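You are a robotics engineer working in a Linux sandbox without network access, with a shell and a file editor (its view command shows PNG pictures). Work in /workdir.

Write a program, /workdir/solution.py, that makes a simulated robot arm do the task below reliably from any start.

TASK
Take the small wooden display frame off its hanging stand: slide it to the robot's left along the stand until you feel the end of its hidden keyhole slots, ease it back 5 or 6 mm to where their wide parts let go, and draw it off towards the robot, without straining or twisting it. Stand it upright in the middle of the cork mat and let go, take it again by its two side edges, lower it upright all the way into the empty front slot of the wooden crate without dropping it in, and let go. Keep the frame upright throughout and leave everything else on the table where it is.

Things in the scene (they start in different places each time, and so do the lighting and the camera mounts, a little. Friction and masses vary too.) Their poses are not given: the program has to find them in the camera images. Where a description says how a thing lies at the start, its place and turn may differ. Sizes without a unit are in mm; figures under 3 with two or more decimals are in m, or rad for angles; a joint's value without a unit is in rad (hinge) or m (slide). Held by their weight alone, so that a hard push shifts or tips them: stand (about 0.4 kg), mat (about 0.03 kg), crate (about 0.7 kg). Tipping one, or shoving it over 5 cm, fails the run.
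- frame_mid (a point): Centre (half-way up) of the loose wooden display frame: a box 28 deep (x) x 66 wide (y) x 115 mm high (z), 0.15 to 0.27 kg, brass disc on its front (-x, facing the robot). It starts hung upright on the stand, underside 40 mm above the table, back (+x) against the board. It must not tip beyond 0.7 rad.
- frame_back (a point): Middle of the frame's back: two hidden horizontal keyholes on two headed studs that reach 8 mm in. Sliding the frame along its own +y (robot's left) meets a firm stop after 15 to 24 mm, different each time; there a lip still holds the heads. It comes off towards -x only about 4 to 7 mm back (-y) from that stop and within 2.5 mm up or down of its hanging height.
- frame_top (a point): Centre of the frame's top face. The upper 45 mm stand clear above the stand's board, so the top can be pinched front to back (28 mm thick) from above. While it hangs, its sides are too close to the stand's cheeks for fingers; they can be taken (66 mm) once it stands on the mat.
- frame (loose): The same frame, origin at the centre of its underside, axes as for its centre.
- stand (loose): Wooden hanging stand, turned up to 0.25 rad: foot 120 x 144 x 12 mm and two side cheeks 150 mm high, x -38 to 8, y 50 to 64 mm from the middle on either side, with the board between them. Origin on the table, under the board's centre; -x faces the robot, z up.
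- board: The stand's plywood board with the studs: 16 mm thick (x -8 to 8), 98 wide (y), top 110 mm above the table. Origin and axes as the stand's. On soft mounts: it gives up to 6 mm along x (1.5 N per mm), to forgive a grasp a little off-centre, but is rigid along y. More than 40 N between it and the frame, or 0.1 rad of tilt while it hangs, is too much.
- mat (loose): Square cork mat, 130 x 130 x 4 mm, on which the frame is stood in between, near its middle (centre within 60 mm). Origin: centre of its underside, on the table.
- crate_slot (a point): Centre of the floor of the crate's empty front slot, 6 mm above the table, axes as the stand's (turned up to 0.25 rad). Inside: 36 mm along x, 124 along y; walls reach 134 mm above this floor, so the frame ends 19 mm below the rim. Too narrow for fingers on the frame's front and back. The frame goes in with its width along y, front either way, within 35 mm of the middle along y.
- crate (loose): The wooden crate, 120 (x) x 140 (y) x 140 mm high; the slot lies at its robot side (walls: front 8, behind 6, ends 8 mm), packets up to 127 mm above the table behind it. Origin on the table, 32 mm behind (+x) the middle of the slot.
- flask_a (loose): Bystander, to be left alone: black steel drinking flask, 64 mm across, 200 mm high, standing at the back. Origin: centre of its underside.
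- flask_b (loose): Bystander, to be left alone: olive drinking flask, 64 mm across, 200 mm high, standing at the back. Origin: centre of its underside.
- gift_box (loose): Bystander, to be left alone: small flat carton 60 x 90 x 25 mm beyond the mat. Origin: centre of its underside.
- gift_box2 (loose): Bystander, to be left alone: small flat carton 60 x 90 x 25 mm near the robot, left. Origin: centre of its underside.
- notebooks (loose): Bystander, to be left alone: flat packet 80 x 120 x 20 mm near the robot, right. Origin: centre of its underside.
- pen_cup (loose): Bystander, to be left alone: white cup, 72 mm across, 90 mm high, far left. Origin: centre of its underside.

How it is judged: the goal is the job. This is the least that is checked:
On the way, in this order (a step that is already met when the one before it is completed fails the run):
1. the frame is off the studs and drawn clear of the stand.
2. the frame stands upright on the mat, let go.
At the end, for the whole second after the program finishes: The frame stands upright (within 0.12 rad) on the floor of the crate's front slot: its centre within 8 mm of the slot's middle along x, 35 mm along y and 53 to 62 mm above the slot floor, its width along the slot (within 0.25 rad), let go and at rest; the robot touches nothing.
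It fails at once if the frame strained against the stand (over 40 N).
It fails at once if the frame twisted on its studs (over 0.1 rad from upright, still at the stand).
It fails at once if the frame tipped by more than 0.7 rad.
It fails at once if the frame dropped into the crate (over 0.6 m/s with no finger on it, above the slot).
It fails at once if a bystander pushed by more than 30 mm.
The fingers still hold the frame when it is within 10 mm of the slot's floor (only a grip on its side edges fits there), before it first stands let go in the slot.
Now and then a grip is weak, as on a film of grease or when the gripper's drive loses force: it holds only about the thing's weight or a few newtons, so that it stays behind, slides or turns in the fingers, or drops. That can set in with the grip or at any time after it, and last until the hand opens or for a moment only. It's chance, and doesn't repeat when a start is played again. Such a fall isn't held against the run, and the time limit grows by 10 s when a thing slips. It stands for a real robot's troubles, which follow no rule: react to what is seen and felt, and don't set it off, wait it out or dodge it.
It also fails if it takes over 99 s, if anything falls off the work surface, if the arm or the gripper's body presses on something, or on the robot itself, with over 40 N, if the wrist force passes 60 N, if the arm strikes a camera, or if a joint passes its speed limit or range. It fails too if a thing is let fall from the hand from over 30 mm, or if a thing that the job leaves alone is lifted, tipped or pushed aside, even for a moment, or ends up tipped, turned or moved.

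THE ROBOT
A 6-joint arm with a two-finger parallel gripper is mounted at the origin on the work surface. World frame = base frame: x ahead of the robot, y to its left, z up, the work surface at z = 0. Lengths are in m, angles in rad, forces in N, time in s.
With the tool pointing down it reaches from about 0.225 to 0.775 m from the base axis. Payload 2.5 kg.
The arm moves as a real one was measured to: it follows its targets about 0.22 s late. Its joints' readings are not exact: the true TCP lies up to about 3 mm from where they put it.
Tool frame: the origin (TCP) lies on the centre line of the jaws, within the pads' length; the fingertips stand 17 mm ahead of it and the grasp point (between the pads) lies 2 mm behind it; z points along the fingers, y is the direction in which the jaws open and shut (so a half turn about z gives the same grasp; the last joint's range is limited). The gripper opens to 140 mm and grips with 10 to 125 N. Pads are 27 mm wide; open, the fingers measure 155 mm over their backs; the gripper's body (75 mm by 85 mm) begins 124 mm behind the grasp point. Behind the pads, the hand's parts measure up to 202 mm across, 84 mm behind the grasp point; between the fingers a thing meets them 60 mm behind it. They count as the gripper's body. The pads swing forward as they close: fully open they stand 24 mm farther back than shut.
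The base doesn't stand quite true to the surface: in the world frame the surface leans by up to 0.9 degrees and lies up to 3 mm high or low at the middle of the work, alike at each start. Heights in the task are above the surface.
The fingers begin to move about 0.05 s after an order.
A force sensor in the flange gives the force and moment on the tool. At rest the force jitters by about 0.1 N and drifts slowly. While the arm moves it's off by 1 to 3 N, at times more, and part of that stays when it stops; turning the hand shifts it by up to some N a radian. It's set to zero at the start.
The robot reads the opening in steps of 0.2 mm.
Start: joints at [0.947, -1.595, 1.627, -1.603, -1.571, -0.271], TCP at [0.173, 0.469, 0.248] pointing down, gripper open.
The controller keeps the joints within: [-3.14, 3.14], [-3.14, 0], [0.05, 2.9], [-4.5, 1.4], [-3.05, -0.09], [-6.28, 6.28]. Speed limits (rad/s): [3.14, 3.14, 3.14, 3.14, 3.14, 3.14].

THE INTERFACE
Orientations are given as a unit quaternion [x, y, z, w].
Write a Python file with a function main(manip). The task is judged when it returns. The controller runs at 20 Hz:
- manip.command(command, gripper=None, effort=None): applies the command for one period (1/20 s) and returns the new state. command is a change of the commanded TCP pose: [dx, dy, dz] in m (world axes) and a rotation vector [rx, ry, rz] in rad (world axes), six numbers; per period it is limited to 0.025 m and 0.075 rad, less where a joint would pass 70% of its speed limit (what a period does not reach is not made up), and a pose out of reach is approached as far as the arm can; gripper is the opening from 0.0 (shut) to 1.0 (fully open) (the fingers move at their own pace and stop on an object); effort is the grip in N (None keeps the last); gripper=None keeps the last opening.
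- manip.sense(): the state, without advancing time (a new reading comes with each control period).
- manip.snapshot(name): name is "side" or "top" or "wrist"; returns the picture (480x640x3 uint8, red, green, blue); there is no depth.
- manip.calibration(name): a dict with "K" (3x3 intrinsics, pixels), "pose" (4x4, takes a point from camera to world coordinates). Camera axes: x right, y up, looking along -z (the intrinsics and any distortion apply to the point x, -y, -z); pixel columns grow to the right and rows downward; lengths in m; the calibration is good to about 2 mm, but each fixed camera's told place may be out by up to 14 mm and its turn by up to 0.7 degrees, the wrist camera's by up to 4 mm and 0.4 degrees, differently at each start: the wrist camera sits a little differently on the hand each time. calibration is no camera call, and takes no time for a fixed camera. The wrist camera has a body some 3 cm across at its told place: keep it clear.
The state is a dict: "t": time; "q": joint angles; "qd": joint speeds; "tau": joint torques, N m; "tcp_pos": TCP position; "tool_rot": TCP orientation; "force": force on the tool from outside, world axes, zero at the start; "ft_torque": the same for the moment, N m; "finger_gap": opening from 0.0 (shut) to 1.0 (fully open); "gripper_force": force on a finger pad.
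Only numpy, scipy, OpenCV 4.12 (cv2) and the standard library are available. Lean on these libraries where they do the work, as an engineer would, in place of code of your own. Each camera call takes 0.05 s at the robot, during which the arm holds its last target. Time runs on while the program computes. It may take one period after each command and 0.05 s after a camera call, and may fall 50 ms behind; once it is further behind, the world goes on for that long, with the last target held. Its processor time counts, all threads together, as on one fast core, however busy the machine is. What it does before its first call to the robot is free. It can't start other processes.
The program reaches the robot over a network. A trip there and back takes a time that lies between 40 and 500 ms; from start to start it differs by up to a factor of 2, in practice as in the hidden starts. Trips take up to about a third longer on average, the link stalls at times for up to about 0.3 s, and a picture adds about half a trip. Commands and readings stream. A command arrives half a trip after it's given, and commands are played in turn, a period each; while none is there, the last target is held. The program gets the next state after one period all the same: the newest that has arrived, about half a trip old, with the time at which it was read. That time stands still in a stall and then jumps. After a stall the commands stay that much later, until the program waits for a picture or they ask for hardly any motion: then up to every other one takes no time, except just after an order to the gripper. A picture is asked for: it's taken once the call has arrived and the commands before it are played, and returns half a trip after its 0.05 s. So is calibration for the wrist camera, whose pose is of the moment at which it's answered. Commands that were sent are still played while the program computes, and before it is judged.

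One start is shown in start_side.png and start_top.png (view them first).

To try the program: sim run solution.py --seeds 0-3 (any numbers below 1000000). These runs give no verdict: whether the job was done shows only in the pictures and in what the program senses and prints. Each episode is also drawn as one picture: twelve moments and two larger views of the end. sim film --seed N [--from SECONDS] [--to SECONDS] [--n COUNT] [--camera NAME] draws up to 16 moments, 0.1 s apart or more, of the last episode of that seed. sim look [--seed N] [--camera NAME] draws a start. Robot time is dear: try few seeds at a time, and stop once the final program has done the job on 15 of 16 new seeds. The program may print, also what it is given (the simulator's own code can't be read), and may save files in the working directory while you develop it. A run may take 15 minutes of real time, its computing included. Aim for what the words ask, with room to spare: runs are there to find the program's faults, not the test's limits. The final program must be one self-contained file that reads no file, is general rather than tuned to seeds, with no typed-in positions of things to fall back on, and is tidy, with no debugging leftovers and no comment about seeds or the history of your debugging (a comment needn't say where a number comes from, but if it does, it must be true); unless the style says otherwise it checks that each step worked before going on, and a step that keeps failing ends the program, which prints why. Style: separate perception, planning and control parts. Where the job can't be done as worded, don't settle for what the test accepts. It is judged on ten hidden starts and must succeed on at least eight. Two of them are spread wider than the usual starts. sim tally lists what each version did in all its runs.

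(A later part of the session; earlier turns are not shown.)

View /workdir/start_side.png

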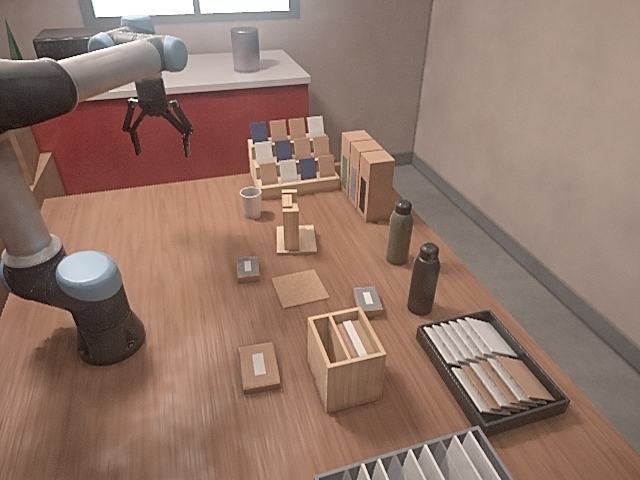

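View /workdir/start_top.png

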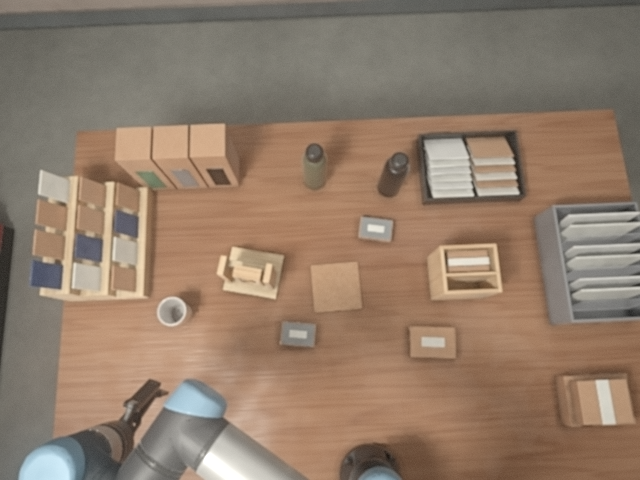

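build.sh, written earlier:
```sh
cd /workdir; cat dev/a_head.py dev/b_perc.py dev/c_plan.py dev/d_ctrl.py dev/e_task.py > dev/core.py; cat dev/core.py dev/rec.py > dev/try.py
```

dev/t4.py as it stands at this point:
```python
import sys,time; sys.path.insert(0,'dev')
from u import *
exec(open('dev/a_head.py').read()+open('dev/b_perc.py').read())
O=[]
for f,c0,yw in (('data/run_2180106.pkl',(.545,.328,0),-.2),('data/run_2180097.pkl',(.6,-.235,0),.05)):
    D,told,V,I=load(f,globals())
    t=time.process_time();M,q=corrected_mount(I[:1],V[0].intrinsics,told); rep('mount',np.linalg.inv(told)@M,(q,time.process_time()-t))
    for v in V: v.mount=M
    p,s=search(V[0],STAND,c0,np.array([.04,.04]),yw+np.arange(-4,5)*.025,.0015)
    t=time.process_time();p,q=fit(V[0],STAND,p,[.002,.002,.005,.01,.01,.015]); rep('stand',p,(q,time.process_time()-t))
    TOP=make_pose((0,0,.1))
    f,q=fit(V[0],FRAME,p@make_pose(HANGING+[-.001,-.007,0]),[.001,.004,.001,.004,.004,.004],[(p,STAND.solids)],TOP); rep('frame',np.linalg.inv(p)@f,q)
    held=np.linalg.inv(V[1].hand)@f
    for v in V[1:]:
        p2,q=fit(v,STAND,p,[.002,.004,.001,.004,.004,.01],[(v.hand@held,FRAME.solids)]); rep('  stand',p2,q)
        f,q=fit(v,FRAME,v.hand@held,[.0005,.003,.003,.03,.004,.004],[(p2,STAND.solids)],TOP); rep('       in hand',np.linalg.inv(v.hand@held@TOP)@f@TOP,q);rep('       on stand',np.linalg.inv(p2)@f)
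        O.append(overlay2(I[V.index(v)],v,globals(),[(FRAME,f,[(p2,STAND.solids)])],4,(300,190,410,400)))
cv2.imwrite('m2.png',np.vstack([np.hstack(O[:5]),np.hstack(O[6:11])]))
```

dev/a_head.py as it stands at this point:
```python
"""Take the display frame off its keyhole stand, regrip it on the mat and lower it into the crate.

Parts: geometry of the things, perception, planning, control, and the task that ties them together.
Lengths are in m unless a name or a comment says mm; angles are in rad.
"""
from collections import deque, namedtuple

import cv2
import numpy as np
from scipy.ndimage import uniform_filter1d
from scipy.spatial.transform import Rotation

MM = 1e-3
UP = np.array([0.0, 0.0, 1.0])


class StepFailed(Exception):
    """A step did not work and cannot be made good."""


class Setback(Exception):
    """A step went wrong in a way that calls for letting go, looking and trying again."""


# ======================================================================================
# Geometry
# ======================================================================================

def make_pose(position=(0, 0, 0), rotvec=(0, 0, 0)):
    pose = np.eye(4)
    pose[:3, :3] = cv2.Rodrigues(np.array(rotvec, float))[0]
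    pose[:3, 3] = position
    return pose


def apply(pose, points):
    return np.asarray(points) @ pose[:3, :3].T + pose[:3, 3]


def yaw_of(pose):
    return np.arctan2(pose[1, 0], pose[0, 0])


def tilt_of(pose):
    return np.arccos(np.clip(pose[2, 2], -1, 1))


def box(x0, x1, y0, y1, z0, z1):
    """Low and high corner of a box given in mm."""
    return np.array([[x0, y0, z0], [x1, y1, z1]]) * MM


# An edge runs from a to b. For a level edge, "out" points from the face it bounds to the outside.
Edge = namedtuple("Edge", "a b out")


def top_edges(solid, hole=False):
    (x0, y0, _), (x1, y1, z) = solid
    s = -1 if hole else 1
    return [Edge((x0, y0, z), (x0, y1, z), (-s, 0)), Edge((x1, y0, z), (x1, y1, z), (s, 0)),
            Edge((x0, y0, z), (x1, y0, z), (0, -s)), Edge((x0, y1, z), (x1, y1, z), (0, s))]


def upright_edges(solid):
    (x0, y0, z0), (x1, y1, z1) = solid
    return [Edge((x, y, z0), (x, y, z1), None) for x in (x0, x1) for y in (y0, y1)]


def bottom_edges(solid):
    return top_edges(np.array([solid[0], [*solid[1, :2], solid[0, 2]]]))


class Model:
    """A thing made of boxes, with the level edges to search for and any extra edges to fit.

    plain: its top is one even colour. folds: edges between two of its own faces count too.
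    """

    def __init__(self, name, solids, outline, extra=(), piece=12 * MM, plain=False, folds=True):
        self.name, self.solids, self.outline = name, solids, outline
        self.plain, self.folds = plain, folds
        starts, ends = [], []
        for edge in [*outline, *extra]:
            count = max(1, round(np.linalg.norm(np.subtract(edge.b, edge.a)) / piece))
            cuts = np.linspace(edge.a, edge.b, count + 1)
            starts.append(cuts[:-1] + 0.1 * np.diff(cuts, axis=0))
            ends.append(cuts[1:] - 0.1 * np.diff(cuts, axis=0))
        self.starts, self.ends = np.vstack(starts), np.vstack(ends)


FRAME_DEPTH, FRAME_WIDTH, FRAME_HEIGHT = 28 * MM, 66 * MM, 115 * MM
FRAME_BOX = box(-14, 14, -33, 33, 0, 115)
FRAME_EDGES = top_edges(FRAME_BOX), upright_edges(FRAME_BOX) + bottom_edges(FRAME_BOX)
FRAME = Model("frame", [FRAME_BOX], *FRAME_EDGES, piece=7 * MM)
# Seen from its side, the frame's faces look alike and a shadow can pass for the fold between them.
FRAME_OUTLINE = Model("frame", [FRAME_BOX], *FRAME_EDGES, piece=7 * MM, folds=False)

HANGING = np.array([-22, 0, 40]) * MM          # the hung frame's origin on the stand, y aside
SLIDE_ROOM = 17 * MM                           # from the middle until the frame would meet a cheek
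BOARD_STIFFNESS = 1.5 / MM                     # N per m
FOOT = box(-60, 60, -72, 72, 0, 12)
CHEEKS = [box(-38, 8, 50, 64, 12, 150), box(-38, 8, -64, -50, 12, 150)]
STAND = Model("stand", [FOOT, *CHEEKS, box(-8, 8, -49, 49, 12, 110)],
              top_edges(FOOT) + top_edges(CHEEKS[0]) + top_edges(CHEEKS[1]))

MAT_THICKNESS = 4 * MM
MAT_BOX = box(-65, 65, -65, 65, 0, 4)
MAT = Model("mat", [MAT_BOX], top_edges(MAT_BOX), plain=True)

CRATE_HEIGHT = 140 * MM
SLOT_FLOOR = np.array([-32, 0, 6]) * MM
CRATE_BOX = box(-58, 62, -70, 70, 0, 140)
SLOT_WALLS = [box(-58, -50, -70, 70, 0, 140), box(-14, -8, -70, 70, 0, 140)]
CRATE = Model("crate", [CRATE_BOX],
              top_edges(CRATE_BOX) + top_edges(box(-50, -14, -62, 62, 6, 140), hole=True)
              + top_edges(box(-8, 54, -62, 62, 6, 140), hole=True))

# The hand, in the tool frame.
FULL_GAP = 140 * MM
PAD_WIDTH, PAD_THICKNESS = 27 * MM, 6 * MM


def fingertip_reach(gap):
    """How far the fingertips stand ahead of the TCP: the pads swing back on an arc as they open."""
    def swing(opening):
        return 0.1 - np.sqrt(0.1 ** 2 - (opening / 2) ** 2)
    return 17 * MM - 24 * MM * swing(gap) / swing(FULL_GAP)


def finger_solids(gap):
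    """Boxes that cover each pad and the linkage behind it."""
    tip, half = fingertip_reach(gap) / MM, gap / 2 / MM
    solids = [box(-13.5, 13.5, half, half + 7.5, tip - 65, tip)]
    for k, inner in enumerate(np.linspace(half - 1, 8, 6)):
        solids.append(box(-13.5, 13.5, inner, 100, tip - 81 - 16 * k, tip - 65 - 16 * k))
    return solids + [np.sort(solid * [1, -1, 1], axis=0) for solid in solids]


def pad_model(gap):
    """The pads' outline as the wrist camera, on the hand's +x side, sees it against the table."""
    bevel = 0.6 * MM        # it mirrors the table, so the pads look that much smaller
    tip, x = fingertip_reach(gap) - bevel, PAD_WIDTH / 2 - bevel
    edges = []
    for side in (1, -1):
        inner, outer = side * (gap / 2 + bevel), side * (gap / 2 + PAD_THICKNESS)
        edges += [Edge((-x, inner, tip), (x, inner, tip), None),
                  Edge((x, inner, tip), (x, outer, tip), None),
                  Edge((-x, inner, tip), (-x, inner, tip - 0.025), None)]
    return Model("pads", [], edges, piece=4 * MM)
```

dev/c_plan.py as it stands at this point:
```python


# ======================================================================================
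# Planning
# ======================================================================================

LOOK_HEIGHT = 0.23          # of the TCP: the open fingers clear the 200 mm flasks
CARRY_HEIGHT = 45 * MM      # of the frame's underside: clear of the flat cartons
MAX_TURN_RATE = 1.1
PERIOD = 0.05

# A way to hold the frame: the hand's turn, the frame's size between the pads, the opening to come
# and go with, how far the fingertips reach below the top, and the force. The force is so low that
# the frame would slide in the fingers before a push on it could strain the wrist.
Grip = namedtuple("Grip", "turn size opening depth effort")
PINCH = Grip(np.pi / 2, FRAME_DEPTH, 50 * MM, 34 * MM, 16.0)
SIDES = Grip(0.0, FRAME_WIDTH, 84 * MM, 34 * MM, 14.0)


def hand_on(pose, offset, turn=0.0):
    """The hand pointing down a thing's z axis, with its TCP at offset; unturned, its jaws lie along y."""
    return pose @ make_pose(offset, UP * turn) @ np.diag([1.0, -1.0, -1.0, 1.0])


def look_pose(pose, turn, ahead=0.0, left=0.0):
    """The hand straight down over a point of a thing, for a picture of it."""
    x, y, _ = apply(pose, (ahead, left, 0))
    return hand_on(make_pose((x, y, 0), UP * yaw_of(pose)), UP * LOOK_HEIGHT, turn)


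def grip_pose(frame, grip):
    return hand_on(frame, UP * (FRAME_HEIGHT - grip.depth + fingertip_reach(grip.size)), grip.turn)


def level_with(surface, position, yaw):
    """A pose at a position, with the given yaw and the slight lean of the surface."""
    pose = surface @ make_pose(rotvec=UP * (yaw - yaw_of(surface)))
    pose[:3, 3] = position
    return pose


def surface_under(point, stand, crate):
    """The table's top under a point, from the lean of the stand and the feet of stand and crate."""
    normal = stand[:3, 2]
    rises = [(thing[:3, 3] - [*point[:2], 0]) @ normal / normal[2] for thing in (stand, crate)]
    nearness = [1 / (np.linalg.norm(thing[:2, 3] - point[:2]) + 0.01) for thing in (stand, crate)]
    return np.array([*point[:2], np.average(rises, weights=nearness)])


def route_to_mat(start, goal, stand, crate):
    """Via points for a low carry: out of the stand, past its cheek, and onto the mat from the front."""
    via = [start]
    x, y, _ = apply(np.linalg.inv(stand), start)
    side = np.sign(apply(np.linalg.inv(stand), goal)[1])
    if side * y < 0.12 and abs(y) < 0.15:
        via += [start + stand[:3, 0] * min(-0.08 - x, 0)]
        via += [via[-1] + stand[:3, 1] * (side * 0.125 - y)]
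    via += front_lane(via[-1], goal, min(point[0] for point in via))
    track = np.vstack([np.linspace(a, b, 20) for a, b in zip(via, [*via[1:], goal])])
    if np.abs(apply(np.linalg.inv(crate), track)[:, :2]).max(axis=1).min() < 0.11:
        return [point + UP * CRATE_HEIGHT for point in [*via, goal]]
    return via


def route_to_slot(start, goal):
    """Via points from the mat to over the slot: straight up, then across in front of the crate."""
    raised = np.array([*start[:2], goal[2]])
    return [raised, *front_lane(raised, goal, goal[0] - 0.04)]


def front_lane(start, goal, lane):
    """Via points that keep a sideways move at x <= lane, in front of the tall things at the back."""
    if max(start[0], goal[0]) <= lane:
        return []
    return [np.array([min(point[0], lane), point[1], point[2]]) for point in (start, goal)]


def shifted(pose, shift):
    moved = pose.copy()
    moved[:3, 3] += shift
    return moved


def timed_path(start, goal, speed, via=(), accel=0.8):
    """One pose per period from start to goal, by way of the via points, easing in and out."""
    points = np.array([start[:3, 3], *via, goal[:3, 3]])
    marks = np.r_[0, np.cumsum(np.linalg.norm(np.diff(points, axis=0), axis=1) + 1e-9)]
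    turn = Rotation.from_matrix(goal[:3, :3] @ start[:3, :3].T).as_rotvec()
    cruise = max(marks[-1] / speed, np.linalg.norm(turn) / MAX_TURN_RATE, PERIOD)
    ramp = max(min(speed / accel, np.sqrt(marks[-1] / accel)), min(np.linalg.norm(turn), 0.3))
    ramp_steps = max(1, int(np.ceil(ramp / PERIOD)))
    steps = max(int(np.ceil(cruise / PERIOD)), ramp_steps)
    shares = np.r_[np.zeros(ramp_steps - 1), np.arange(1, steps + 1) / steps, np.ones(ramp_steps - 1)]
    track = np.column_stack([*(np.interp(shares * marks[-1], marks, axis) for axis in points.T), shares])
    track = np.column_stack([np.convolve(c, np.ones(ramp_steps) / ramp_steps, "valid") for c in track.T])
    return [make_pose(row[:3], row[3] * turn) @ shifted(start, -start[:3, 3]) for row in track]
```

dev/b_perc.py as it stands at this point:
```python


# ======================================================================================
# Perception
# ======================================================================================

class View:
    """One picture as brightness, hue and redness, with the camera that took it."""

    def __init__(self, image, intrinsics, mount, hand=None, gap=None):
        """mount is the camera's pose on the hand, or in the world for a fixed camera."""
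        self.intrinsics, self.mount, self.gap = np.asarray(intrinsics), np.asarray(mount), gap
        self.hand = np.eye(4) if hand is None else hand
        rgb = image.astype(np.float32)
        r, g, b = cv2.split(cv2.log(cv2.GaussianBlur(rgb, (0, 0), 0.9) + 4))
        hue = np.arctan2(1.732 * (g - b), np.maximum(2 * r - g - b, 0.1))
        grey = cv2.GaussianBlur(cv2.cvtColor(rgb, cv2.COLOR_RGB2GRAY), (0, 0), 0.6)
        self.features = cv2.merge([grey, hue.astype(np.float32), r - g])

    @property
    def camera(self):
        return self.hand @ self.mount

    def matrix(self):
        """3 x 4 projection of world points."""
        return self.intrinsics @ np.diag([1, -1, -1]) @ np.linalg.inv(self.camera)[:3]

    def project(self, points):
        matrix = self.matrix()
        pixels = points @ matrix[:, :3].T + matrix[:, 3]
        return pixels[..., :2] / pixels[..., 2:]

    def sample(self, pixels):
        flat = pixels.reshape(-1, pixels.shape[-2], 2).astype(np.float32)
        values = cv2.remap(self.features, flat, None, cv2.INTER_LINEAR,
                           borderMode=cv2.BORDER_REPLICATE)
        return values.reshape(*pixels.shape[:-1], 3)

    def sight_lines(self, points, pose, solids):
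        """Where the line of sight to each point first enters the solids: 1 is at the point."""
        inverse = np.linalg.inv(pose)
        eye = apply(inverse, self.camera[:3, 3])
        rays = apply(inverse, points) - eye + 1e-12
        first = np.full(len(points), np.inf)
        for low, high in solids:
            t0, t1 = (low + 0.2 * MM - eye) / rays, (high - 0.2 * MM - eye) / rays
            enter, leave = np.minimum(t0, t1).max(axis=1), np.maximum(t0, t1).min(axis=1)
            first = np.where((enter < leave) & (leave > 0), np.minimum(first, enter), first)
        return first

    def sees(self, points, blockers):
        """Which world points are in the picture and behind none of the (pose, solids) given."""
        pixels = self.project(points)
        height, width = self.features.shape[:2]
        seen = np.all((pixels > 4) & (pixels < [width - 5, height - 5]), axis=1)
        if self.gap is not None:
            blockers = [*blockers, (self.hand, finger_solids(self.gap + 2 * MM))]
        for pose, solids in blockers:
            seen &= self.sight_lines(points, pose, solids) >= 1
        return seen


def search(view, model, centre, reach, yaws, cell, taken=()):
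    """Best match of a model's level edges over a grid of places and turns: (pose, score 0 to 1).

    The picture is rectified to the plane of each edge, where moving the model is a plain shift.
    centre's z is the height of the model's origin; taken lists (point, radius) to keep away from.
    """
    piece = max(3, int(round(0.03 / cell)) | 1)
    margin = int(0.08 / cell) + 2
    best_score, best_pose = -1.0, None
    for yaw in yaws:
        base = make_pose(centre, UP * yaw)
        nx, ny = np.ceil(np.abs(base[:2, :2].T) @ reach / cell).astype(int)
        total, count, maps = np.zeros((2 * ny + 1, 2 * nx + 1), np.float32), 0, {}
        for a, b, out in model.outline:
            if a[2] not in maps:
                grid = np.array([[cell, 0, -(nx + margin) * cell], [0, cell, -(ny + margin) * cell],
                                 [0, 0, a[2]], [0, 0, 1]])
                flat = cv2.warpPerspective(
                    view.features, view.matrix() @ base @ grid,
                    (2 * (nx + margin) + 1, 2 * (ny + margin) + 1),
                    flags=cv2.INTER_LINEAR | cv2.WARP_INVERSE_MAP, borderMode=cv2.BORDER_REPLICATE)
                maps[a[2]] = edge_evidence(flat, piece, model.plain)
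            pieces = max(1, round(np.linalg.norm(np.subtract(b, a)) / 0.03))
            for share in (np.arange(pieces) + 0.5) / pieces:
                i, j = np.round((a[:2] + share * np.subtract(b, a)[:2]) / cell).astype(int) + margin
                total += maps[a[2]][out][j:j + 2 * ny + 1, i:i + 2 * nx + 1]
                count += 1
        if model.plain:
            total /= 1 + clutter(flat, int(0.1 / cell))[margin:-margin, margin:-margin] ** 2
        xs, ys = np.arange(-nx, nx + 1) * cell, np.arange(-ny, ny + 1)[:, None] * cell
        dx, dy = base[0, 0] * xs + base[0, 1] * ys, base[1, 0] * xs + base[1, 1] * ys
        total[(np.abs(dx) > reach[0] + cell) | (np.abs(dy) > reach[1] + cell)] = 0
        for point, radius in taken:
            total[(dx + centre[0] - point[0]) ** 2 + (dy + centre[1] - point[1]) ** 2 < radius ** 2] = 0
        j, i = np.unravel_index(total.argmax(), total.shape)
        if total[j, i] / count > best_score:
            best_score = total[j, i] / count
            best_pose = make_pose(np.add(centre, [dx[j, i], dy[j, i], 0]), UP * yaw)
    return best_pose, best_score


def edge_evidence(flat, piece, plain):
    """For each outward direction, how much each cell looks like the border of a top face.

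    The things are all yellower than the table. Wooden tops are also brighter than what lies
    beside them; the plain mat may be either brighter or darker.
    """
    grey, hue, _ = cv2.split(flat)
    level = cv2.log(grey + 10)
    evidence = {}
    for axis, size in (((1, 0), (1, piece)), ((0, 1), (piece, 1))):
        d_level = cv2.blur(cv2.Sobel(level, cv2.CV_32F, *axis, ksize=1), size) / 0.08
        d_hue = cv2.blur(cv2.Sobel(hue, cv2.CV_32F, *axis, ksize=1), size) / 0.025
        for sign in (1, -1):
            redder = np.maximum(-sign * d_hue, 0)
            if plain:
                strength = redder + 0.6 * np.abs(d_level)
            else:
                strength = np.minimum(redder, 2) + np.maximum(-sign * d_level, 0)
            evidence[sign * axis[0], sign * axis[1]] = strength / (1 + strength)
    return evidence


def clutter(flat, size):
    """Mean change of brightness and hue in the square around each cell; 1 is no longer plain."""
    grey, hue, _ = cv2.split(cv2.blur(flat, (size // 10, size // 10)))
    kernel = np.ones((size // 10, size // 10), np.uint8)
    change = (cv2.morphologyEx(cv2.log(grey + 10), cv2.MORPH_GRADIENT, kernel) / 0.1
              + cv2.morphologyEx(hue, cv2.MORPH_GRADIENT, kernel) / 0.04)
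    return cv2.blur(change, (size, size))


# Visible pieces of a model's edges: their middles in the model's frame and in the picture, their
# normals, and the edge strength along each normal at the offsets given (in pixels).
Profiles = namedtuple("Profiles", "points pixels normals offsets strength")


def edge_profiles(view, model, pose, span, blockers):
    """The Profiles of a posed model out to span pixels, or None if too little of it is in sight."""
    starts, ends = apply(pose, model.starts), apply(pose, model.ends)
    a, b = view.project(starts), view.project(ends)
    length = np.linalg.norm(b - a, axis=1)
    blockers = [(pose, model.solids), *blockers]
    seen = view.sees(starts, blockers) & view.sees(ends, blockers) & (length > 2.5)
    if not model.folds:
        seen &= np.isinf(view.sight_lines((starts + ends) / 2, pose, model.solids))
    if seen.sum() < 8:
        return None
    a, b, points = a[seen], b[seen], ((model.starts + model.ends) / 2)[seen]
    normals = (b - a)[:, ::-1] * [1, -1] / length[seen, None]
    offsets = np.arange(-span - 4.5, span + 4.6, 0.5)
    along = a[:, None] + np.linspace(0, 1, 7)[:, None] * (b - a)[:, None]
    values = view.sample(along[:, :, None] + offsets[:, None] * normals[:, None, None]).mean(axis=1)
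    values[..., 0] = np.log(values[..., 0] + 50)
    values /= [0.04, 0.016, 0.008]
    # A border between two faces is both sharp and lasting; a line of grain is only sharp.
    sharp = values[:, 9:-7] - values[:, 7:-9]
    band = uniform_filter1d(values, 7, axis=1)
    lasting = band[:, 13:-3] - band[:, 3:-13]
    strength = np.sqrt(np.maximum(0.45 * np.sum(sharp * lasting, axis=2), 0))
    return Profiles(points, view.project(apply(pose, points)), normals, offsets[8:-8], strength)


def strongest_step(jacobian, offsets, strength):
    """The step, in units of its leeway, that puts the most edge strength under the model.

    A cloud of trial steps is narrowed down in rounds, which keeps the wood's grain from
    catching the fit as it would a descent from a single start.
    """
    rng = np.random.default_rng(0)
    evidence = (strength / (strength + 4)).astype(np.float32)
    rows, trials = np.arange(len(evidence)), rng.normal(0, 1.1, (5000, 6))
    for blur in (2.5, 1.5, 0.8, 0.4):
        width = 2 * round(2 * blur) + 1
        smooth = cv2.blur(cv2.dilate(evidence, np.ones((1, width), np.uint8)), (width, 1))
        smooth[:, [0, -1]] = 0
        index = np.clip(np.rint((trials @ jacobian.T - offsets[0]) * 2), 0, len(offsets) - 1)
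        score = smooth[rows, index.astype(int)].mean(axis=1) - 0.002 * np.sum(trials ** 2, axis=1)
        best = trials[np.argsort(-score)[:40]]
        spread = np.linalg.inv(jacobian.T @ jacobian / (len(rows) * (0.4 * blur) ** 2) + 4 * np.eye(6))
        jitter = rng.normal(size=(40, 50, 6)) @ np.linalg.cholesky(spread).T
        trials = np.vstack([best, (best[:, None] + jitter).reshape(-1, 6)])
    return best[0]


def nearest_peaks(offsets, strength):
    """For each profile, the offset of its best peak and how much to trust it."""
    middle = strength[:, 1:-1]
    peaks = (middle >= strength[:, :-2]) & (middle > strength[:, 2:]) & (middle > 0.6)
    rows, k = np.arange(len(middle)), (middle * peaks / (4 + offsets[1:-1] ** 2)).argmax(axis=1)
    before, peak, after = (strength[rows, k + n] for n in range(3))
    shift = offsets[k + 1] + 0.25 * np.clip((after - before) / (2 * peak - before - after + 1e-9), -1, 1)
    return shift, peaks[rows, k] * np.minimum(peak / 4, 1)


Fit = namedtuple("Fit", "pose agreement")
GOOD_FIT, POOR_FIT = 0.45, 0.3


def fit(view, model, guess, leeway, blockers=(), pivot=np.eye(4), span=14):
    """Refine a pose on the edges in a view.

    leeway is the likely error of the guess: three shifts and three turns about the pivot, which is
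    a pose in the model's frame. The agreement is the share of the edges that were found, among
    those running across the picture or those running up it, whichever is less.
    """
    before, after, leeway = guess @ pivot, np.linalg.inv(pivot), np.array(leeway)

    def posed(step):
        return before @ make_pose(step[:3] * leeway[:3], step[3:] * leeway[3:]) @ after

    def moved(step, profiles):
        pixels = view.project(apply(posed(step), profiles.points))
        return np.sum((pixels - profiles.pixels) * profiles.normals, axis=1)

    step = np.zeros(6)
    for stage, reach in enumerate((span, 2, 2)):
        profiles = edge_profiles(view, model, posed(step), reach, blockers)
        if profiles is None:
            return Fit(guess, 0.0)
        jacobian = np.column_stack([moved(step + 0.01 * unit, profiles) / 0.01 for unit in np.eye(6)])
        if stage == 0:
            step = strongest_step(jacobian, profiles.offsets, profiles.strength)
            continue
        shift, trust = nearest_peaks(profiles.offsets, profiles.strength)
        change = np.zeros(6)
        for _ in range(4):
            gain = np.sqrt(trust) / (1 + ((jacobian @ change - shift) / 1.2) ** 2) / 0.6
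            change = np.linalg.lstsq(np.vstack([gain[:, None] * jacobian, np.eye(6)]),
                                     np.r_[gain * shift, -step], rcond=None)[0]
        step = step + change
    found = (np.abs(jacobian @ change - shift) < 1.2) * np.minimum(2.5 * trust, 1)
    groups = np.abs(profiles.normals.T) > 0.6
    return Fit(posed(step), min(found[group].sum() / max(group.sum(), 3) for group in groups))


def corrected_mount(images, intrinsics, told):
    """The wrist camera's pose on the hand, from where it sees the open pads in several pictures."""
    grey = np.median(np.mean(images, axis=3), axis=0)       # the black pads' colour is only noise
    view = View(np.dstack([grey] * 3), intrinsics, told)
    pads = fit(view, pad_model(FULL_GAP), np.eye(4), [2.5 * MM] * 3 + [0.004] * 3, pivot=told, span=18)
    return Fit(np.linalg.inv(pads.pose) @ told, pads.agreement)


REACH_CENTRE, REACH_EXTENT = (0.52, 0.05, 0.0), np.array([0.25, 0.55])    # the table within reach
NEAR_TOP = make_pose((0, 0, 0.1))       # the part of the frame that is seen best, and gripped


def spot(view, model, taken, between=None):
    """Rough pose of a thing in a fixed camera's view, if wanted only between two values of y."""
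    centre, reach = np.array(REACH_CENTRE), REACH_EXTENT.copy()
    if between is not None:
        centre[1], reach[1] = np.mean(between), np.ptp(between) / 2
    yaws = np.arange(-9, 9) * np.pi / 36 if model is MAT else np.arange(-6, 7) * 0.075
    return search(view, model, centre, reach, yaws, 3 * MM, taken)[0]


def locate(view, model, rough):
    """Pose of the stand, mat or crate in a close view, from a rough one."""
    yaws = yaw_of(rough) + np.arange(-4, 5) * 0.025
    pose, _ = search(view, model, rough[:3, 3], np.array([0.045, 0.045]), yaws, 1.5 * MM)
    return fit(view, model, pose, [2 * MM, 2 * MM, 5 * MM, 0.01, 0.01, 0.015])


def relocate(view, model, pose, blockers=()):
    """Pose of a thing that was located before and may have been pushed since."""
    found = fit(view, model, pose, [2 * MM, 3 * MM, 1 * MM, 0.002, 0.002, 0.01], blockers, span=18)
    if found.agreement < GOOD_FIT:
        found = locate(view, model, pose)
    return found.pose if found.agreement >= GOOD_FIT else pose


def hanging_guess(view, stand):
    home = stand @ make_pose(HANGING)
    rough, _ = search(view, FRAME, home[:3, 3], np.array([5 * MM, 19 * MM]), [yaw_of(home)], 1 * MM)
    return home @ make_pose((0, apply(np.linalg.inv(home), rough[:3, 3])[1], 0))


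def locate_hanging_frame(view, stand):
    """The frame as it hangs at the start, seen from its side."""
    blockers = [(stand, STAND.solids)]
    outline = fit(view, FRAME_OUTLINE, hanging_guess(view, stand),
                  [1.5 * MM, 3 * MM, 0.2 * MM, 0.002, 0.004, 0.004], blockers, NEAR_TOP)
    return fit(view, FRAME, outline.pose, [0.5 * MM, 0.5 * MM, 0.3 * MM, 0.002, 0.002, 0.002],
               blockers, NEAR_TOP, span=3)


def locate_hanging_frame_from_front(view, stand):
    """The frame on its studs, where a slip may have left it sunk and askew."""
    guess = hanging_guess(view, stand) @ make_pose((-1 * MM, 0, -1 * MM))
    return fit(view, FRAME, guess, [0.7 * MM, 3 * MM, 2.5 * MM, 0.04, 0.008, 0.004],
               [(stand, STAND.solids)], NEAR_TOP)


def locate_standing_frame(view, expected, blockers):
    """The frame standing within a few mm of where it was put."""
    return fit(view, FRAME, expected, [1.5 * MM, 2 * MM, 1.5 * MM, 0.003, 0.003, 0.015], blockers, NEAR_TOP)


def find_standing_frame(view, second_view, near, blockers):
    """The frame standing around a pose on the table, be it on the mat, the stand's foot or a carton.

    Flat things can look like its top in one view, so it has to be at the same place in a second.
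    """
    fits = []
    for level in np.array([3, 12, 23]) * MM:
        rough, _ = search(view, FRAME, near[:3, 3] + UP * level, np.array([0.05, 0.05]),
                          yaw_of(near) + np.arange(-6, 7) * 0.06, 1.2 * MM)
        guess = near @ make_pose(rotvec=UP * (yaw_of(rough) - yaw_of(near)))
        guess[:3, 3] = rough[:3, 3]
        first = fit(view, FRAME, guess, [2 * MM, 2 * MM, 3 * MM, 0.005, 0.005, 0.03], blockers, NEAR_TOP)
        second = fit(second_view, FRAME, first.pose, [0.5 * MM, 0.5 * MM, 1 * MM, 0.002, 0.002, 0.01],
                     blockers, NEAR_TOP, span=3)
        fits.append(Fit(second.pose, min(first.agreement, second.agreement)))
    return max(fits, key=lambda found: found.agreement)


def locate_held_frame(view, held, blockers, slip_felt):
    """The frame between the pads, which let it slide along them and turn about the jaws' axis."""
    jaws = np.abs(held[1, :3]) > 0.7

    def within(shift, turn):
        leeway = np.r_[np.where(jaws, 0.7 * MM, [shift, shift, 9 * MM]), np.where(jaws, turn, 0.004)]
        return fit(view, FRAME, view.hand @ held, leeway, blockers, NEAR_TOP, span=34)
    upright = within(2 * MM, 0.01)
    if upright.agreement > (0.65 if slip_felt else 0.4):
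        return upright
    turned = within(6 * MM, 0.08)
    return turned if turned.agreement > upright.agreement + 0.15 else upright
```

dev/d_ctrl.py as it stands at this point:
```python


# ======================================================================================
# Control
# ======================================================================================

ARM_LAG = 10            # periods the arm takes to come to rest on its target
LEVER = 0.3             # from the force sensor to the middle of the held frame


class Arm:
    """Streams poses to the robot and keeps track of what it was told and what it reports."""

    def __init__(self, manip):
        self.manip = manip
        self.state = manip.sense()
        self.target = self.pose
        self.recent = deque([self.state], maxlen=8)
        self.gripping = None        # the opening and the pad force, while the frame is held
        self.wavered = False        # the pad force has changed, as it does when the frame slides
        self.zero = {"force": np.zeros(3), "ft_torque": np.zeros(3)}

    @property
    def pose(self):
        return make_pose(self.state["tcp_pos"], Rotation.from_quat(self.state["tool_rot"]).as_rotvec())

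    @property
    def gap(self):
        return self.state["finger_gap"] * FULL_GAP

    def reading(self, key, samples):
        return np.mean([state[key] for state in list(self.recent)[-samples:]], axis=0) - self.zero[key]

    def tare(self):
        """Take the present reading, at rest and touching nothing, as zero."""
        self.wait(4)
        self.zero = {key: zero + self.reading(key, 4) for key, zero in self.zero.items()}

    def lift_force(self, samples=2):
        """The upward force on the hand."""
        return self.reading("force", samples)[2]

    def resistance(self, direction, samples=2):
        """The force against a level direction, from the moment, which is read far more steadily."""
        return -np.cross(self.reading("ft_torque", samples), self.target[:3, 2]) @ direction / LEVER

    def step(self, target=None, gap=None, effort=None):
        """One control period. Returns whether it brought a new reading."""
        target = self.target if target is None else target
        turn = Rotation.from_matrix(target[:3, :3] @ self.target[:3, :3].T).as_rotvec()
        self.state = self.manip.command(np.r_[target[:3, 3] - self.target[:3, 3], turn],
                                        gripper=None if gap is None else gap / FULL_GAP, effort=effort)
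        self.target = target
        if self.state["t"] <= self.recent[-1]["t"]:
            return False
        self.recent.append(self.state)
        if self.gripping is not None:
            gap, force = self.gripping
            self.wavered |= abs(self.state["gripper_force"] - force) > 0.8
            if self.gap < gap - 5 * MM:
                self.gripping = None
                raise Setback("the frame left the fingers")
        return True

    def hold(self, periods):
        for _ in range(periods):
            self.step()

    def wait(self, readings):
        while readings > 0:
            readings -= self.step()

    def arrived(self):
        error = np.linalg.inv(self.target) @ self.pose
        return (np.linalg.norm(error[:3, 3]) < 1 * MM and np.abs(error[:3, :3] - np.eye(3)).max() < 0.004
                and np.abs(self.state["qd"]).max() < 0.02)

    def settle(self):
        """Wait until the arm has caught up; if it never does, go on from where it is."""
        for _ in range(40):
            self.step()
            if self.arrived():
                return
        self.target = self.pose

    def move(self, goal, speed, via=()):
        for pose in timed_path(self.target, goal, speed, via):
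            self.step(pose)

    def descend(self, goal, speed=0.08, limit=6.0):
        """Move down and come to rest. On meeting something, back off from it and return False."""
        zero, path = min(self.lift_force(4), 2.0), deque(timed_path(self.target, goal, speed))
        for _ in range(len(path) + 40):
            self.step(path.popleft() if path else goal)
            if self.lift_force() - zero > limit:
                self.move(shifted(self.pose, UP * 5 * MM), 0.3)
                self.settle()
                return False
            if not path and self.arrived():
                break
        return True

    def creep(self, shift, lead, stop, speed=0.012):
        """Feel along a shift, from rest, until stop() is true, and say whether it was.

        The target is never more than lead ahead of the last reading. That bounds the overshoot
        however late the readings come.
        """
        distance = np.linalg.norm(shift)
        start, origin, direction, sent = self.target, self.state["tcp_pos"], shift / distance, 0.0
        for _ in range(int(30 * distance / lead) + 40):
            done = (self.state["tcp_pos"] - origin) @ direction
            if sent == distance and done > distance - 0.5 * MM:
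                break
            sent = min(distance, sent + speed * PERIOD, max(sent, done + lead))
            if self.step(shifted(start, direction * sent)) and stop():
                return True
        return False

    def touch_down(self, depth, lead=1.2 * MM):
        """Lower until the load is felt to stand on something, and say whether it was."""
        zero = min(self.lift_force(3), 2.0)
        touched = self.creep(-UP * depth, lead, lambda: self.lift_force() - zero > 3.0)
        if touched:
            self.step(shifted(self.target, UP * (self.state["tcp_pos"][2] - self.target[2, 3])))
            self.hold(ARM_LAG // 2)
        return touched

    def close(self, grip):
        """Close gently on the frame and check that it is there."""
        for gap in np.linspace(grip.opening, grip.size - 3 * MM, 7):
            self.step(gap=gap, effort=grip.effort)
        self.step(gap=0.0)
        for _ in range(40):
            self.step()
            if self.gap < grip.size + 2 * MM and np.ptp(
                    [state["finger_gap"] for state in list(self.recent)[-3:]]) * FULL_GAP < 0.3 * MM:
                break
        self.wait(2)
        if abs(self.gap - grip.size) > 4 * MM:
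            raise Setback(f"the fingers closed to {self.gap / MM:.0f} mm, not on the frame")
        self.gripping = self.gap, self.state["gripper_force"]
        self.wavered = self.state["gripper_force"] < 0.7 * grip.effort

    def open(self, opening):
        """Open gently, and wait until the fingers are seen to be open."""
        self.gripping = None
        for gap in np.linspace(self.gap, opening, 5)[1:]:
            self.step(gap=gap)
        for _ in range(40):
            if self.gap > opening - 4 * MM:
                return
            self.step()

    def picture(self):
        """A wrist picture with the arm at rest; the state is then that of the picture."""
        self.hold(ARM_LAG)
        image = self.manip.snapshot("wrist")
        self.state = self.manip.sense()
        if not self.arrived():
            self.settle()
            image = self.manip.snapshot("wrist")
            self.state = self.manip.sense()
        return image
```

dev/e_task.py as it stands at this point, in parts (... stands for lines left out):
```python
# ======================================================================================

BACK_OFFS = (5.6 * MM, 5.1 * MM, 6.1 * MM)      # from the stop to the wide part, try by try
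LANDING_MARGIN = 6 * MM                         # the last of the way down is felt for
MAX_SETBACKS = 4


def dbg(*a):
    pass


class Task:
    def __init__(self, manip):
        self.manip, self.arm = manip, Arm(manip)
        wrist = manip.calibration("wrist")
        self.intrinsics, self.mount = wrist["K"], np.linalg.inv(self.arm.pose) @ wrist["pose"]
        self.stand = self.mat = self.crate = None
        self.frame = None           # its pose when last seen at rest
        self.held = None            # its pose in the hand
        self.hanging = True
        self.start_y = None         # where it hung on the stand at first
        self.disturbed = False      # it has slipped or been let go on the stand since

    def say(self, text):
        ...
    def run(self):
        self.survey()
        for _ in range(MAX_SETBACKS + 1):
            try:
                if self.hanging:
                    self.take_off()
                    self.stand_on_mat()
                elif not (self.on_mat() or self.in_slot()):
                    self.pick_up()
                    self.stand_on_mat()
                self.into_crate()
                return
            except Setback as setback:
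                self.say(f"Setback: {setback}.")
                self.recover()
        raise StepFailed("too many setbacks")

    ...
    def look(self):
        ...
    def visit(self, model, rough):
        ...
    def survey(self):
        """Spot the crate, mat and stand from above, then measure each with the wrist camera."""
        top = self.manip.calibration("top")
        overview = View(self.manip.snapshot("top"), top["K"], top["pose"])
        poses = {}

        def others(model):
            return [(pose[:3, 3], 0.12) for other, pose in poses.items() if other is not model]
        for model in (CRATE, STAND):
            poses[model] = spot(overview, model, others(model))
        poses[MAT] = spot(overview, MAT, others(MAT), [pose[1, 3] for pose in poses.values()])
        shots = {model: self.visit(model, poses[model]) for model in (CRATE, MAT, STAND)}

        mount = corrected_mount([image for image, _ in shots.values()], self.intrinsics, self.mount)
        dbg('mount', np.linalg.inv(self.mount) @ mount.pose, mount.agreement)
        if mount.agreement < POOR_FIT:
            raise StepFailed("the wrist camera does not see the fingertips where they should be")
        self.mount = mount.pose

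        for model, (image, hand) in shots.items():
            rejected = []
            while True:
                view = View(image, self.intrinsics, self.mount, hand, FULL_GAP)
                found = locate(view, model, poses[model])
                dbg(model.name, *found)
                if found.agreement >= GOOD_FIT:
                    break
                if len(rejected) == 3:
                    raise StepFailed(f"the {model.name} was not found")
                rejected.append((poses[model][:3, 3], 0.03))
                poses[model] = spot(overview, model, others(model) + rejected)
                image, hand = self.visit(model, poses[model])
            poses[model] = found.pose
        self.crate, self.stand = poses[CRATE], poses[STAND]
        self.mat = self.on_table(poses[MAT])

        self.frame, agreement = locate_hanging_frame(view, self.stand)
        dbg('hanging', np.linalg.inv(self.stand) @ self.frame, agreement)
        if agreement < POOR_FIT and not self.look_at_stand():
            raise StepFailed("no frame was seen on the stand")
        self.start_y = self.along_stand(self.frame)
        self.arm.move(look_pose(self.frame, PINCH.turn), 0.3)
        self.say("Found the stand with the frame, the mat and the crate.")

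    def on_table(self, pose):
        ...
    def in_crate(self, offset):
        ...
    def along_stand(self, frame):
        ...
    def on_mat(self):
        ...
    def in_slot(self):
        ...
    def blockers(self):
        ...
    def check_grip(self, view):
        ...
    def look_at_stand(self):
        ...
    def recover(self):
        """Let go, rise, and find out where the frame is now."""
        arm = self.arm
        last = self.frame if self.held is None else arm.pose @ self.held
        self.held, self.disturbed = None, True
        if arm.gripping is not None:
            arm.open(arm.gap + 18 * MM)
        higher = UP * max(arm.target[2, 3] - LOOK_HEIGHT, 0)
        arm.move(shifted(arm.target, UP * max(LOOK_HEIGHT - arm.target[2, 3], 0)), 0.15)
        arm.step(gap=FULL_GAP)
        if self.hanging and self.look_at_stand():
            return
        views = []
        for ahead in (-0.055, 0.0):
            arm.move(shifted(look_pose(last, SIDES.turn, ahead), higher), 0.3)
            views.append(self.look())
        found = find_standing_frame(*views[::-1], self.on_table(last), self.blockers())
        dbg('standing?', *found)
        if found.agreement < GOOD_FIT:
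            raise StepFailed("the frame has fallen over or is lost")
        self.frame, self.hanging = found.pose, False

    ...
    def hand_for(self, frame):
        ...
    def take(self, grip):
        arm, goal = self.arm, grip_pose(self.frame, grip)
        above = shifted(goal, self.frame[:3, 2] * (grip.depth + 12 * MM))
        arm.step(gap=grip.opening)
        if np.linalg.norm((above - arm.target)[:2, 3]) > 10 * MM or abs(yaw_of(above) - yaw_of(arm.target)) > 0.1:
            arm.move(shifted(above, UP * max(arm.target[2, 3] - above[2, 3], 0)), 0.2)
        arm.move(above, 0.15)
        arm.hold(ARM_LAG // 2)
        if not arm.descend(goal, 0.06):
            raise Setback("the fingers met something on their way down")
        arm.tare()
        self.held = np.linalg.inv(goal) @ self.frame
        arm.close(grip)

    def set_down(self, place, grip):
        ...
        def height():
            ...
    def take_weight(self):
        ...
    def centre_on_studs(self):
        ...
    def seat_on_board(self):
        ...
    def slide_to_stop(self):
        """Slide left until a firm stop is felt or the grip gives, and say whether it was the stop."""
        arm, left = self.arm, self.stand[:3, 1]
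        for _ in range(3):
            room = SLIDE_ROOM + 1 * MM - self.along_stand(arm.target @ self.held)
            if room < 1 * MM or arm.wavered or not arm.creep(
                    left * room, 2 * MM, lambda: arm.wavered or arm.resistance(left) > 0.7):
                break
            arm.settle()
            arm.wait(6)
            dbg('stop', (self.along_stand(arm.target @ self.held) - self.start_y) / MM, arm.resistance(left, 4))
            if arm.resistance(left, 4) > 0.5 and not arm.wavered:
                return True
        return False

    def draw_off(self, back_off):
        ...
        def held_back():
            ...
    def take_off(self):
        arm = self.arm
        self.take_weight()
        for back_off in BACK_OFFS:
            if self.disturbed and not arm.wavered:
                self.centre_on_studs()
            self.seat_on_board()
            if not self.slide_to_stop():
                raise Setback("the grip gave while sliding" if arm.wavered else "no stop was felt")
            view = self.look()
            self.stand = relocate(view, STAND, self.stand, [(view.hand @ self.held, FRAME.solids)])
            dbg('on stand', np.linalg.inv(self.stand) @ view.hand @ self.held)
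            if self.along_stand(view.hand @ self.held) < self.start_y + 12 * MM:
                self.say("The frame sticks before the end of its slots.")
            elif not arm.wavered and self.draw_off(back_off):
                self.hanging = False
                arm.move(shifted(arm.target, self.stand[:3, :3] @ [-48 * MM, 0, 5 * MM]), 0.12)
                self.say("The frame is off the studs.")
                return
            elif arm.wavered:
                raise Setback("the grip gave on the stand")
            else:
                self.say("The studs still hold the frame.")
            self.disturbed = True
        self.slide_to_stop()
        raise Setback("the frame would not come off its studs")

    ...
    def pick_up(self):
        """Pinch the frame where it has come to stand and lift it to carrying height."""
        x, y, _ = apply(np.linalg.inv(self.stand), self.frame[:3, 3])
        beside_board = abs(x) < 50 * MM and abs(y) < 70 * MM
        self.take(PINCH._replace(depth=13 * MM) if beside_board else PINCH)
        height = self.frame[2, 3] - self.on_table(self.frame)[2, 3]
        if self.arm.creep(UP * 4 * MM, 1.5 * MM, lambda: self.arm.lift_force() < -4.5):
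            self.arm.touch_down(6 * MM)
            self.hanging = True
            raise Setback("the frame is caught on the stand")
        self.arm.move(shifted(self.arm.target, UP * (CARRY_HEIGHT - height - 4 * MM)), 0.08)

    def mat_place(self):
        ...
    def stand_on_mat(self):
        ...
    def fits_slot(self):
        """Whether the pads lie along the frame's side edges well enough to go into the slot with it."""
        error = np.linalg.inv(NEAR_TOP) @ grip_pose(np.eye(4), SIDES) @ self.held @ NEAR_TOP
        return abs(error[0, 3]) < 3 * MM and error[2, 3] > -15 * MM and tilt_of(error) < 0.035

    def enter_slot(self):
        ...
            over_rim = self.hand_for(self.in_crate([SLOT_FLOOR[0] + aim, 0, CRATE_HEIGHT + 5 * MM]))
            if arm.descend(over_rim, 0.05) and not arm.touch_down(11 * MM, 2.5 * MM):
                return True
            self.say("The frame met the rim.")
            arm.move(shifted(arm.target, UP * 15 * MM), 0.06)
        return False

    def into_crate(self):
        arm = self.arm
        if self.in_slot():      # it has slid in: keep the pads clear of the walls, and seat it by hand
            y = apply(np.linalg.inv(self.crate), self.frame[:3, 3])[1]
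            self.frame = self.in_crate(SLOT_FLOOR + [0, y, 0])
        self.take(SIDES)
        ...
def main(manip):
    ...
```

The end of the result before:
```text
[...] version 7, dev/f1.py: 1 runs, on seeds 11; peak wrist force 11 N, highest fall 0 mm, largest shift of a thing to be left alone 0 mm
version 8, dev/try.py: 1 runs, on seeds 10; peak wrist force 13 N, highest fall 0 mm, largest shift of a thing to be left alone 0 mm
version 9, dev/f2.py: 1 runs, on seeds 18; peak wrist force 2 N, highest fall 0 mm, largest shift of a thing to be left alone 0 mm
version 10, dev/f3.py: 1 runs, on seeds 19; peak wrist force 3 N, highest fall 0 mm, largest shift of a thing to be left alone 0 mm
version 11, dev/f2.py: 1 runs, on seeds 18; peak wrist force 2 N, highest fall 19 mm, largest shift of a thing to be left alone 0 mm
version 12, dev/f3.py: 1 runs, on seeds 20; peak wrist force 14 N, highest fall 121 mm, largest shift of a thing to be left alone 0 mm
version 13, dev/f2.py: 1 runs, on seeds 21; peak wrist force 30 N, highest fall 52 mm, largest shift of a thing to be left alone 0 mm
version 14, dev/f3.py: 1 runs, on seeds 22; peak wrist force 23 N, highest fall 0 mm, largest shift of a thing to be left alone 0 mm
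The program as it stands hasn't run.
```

```bash
cd /workdir; python3 - <<'E'
import re
def sub(s,a,b):
    assert a in s,a
    return s.replace(a,b)
s=open('dev/a_head.py').read()
s=sub(s,'MM = 1e-3\n','cv2.setNumThreads(1)        # processor time counts for all threads together\n\nMM = 1e-3\n')
s=sub(s,'''def box(x0''','''def shifted(pose, shift):
    moved = pose.copy()
    moved[:3, 3] += shift
    return moved


def box(x0''')
s=sub(s,"bevel = 0.6 * MM        # it mirrors the table, so the pads look that much smaller","bevel = 0.6 * MM        # their shiny edges make the pads look about that much smaller")
open('dev/a_head.py','w').write(s)

s=open('dev/b_perc.py').read()
s=sub(s,"Best match of a model's level edges over a grid of places and turns: (pose, score 0 to 1).","The pose, on a grid of places and turns, at which a model's level edges match best.")
s=sub(s,"    return best_pose, best_score","    return best_pose")
s=sub(s,"3 * MM, taken)[0]","3 * MM, taken)")
s=s.replace("pose, _ = search(","pose = search(").replace("rough, _ = search(","rough = search(")
s=sub(s,"\n                          yaw_of(near) + np.arange(-6, 7)","\n                       yaw_of(near) + np.arange(-6, 7)")
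s=sub(s,"        total, count, maps = np.zeros((2 * ny + 1, 2 * nx + 1), np.float32), 0, {}","        total, maps = np.zeros((2 * ny + 1, 2 * nx + 1), np.float32), {}")
s=sub(s,"                count += 1\n","").replace("total[j, i] / count","total[j, i]")
s=sub(s,"def hanging_guess(view, stand):\n","def hanging_guess(view, stand):\n    \"\"\"The frame at its hanging height, as far along the stand as its top is seen to be.\"\"\"\n")
open('dev/b_perc.py','w').write(s)

s=open('dev/c_plan.py').read()
s=sub(s,'''def shifted(pose, shift):
    moved = pose.copy()
    moved[:3, 3] += shift
    return moved


''','')
s=sub(s,'''and onto the mat from the front."""''','''and onto the mat from the front.

    Should the crate stand in that way, the same route is taken above it.
    """''')
s=sub(s,"The force is so low that\n# the frame would slide in the fingers before a push on it could strain the wrist.","The force is kept low, so\n# that a hard push makes the frame slide in the fingers rather than strain the wrist.")
open('dev/c_plan.py','w').write(s)

s=open('dev/d_ctrl.py').read()
s=sub(s,"        self.gripping = None        # the opening","        self.closed = False         # the fingers were last told to close\n        self.gripping = None        # the opening")
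s=sub(s,"        self.step(gap=0.0)\n","        self.step(gap=0.0)\n        self.closed = True\n")
s=sub(s,'''        self.gripping = None
        for gap''','''        self.closed, self.gripping = False, None
        for gap''')
s=sub(s,'''            if self.gap < grip.size + 2 * MM and np.ptp(
                    [state["finger_gap"] for state in list(self.recent)[-3:]]) * FULL_GAP < 0.3 * MM:
''','''            gaps = [state["finger_gap"] * FULL_GAP for state in list(self.recent)[-3:]]
            if self.gap < grip.size + 2 * MM and np.ptp(gaps) < 0.3 * MM:
''')
s=sub(s,'''    def hold(self, periods):
''','''    def hold(self, periods):
        """Keep the target for some periods."""
''')
s=sub(s,'''    def wait(self, readings):
''','''    def wait(self, readings):
        """Keep the target until some new readings have come."""
''')
s=sub(s,'''speed, via=()):
        for pose''','''speed, via=()):
        """Stream a smooth move through free space; the arm is still on its way at the return."""
        for pose''')
s=sub(s,'"""One control period. Returns whether it brought a new reading."""','"""One control period, watching the grip. Returns whether it brought a new reading."""')
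open('dev/d_ctrl.py','w').write(s)

s=open('dev/e_task.py').read()
s=sub(s,"6.1 * MM)","6.0 * MM)")
s=sub(s,"        self.start_y = None         # where it hung on the stand at first\n","")
s=sub(s,"        self.hanging = True\n        self.disturbed = False      # it has slipped or been let go on the stand since","        self.hanging = True         # it is still on the studs\n        self.disturbed = False      # it may have sunk on them")
s=sub(s,"        self.start_y = self.along_stand(self.frame)\n","")
s=sub(s,"(self.along_stand(arm.target @ self.held) - self.start_y) / MM","self.along_stand(arm.target @ self.held) / MM")
s=sub(s,'''            if self.along_stand(view.hand @ self.held) < self.start_y + 12 * MM:
                self.say("The frame sticks before the end of its slots.")
            elif not arm.wavered''','''            if not arm.wavered''')
s=sub(s,'''            elif arm.wavered:
                raise Setback("the grip gave on the stand")
            else:
                self.say("The studs still hold the frame.")
''','''            if arm.wavered:
                raise Setback("the grip gave on the stand")
            self.say("The studs still hold the frame.")
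''')
s=sub(s,"        if arm.gripping is not None:\n            arm.open(arm.gap + 18 * MM)","        if arm.closed:\n            arm.open(min(arm.gap + 18 * MM, SIDES.opening))")
s=sub(s,"error[2, 3] > -15 * MM","error[2, 3] > -24 * MM")
s=sub(s,'''        if np.linalg.norm((above - arm.target)[:2, 3]) > 10 * MM or abs(yaw_of(above) - yaw_of(arm.target)) > 0.1:
''','''        aside = np.linalg.norm((above - arm.target)[:2, 3])
        if aside > 10 * MM or abs(yaw_of(above) - yaw_of(arm.target)) > 0.1:
''')
for name,doc in (("run","Work on from wherever the frame is, until it stands in the slot."),("on_table","The pose on the table's top straight below another."),("in_crate","An upright pose at a point of the crate."),("hand_for","The pose of the hand that brings the held frame to a pose."),("take","Come down over the frame and grip it."),("take_off","Slide the frame to the stop, ease it back and draw it clear of the stand."),("stand_on_mat","Carry the pinched frame low over the table and stand it on the mat, turned like the slot."),("into_crate","Take the frame by its side edges and lower it to the floor of the slot.")):
    s,n=re.subn(r'(    def %s\(self[^)]*\):\n)'%name,lambda m:m.group(1)+'        """%s"""\n'%doc,s); assert n==1,name
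s=sub(s,"class Task:\n",'class Task:\n    """The steps of the job, each of which checks its outcome."""\n\n')
open('dev/e_task.py','w').write(s)
E
cat >> dev/build.sh <<'E'
python3 - <<'P'
s=open('/workdir/dev/core.py').read().replace("def dbg(*a):\n    pass\n\n\n","")
open('/workdir/solution.py','w').write(''.join(l for l in s.splitlines(True) if not l.strip().startswith('dbg(')))
P
E
sh dev/build.sh; grep -n "dbg\|seed" solution.py; awk 'length>108{print FILENAME": "FNR": "length}' solution.py; python3 -c "import solution"; wc -l solution.py
cp dev/try.py dev/f2.py; cat >> dev/f2.py <<'E'
FAULTS=[dict(grip=3,when=lambda d,t:np.hypot(*d[:2])>.1 and d[2]<.07,n=5,gap=3)]
_mp=Task.mat_place; _n=[0]
def _place(self):
    _n[0]+=1
    return shifted(_mp(self),np.array([-.04,0,0])) if _n[0]==1 else _mp(self)
Task.mat_place=_place
E
sim run dev/f2.py --seeds 23
```

```text
1142 solution.py
seed 23: ran (79.67 s, 2.15 s of it while the program computed)
  peaks (forces smoothed over 0.04 s; joint_speed as a share of its limit): {'wrist_N': 17.51, 'joint_speed': 0.41}
  printed:
           mount [-0.8  1.6 -2.8][0.0015 0.0023 0.0055] 1.00
           crate [ 527.6 -353.9    5.4][-0.0054  0.0012 -0.1311] 1.00
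           mat [543.4 -42.7  -1.2][-0.0006 -0.0017 -0.1049] 1.00
           stand [529.7 211.7   1.3][-0.0101  0.0023 -0.1819] 0.96
           hanging [-23.2 -10.1  40. ][ 0.0004 -0.0001  0.0003] 0.89
    [  9.4 s] Found the stand with the frame, the mat and the crate.
           board -0.09
           stop -7.80 0.27
    [ 14.5 s] Setback: the grip gave while sliding.
           hanging? [-22.2  -7.7  40.4][ 0.0014 -0.009  -0.0006] 0.87
           play 2.16 -1.50 0.49
           board -0.40
           stop 14.29 1.90
           on stand [-23.1  12.2  39. ][-0.003   0.0005  0.0032]
           backed 0.06 0.17
    [ 35.3 s] The frame is off the studs.
           in hand [ 0.2 -0.6  1.1][-0.0045 -0.0071 -0.0003] 0.82 False
           down at [ 0.0054  0.0438 -0.4165]
           stands [-1.4  1.3 -0.3][0.     0.0036 0.0039] 0.95
    [ 44.8 s] Setback: the frame is not on the middle of the mat.
           standing? [501.8 -40.7   7. ][-0.0069  0.0056 -0.1252] 0.96
           in hand [ 0.  -0.8 -2.4][-0.0077  0.0004  0.0002] 0.91 True
    [ 56.4 s] The frame has moved in the fingers.
           down at [ 0.0054  0.0438 -0.1144]
           stands [-1.2  1.2 -1.4][0.     0.0034 0.0009] 0.90
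    [ 62.7 s] The frame stands on the mat.
           in hand [ 0.7 -0.2  0.7][-0.0016  0.0063  0.0031] 0.81 False
           in hand [ 0.2 -0.   0.1][-0.0029 -0.012   0.001 ] 0.93 False
           down at [0.0054 0.0438 0.1953]
           stands [-0.1  1.1  1.4][-0.0001  0.0001 -0.0018] 0.92
    [ 78.2 s] The frame stands in the crate's front slot.
    end t=78.2 /workdir/data/run_2209922.pkl
seed 23 drawn, picture: /workdir/pics/film_27_23.png
1 run
```

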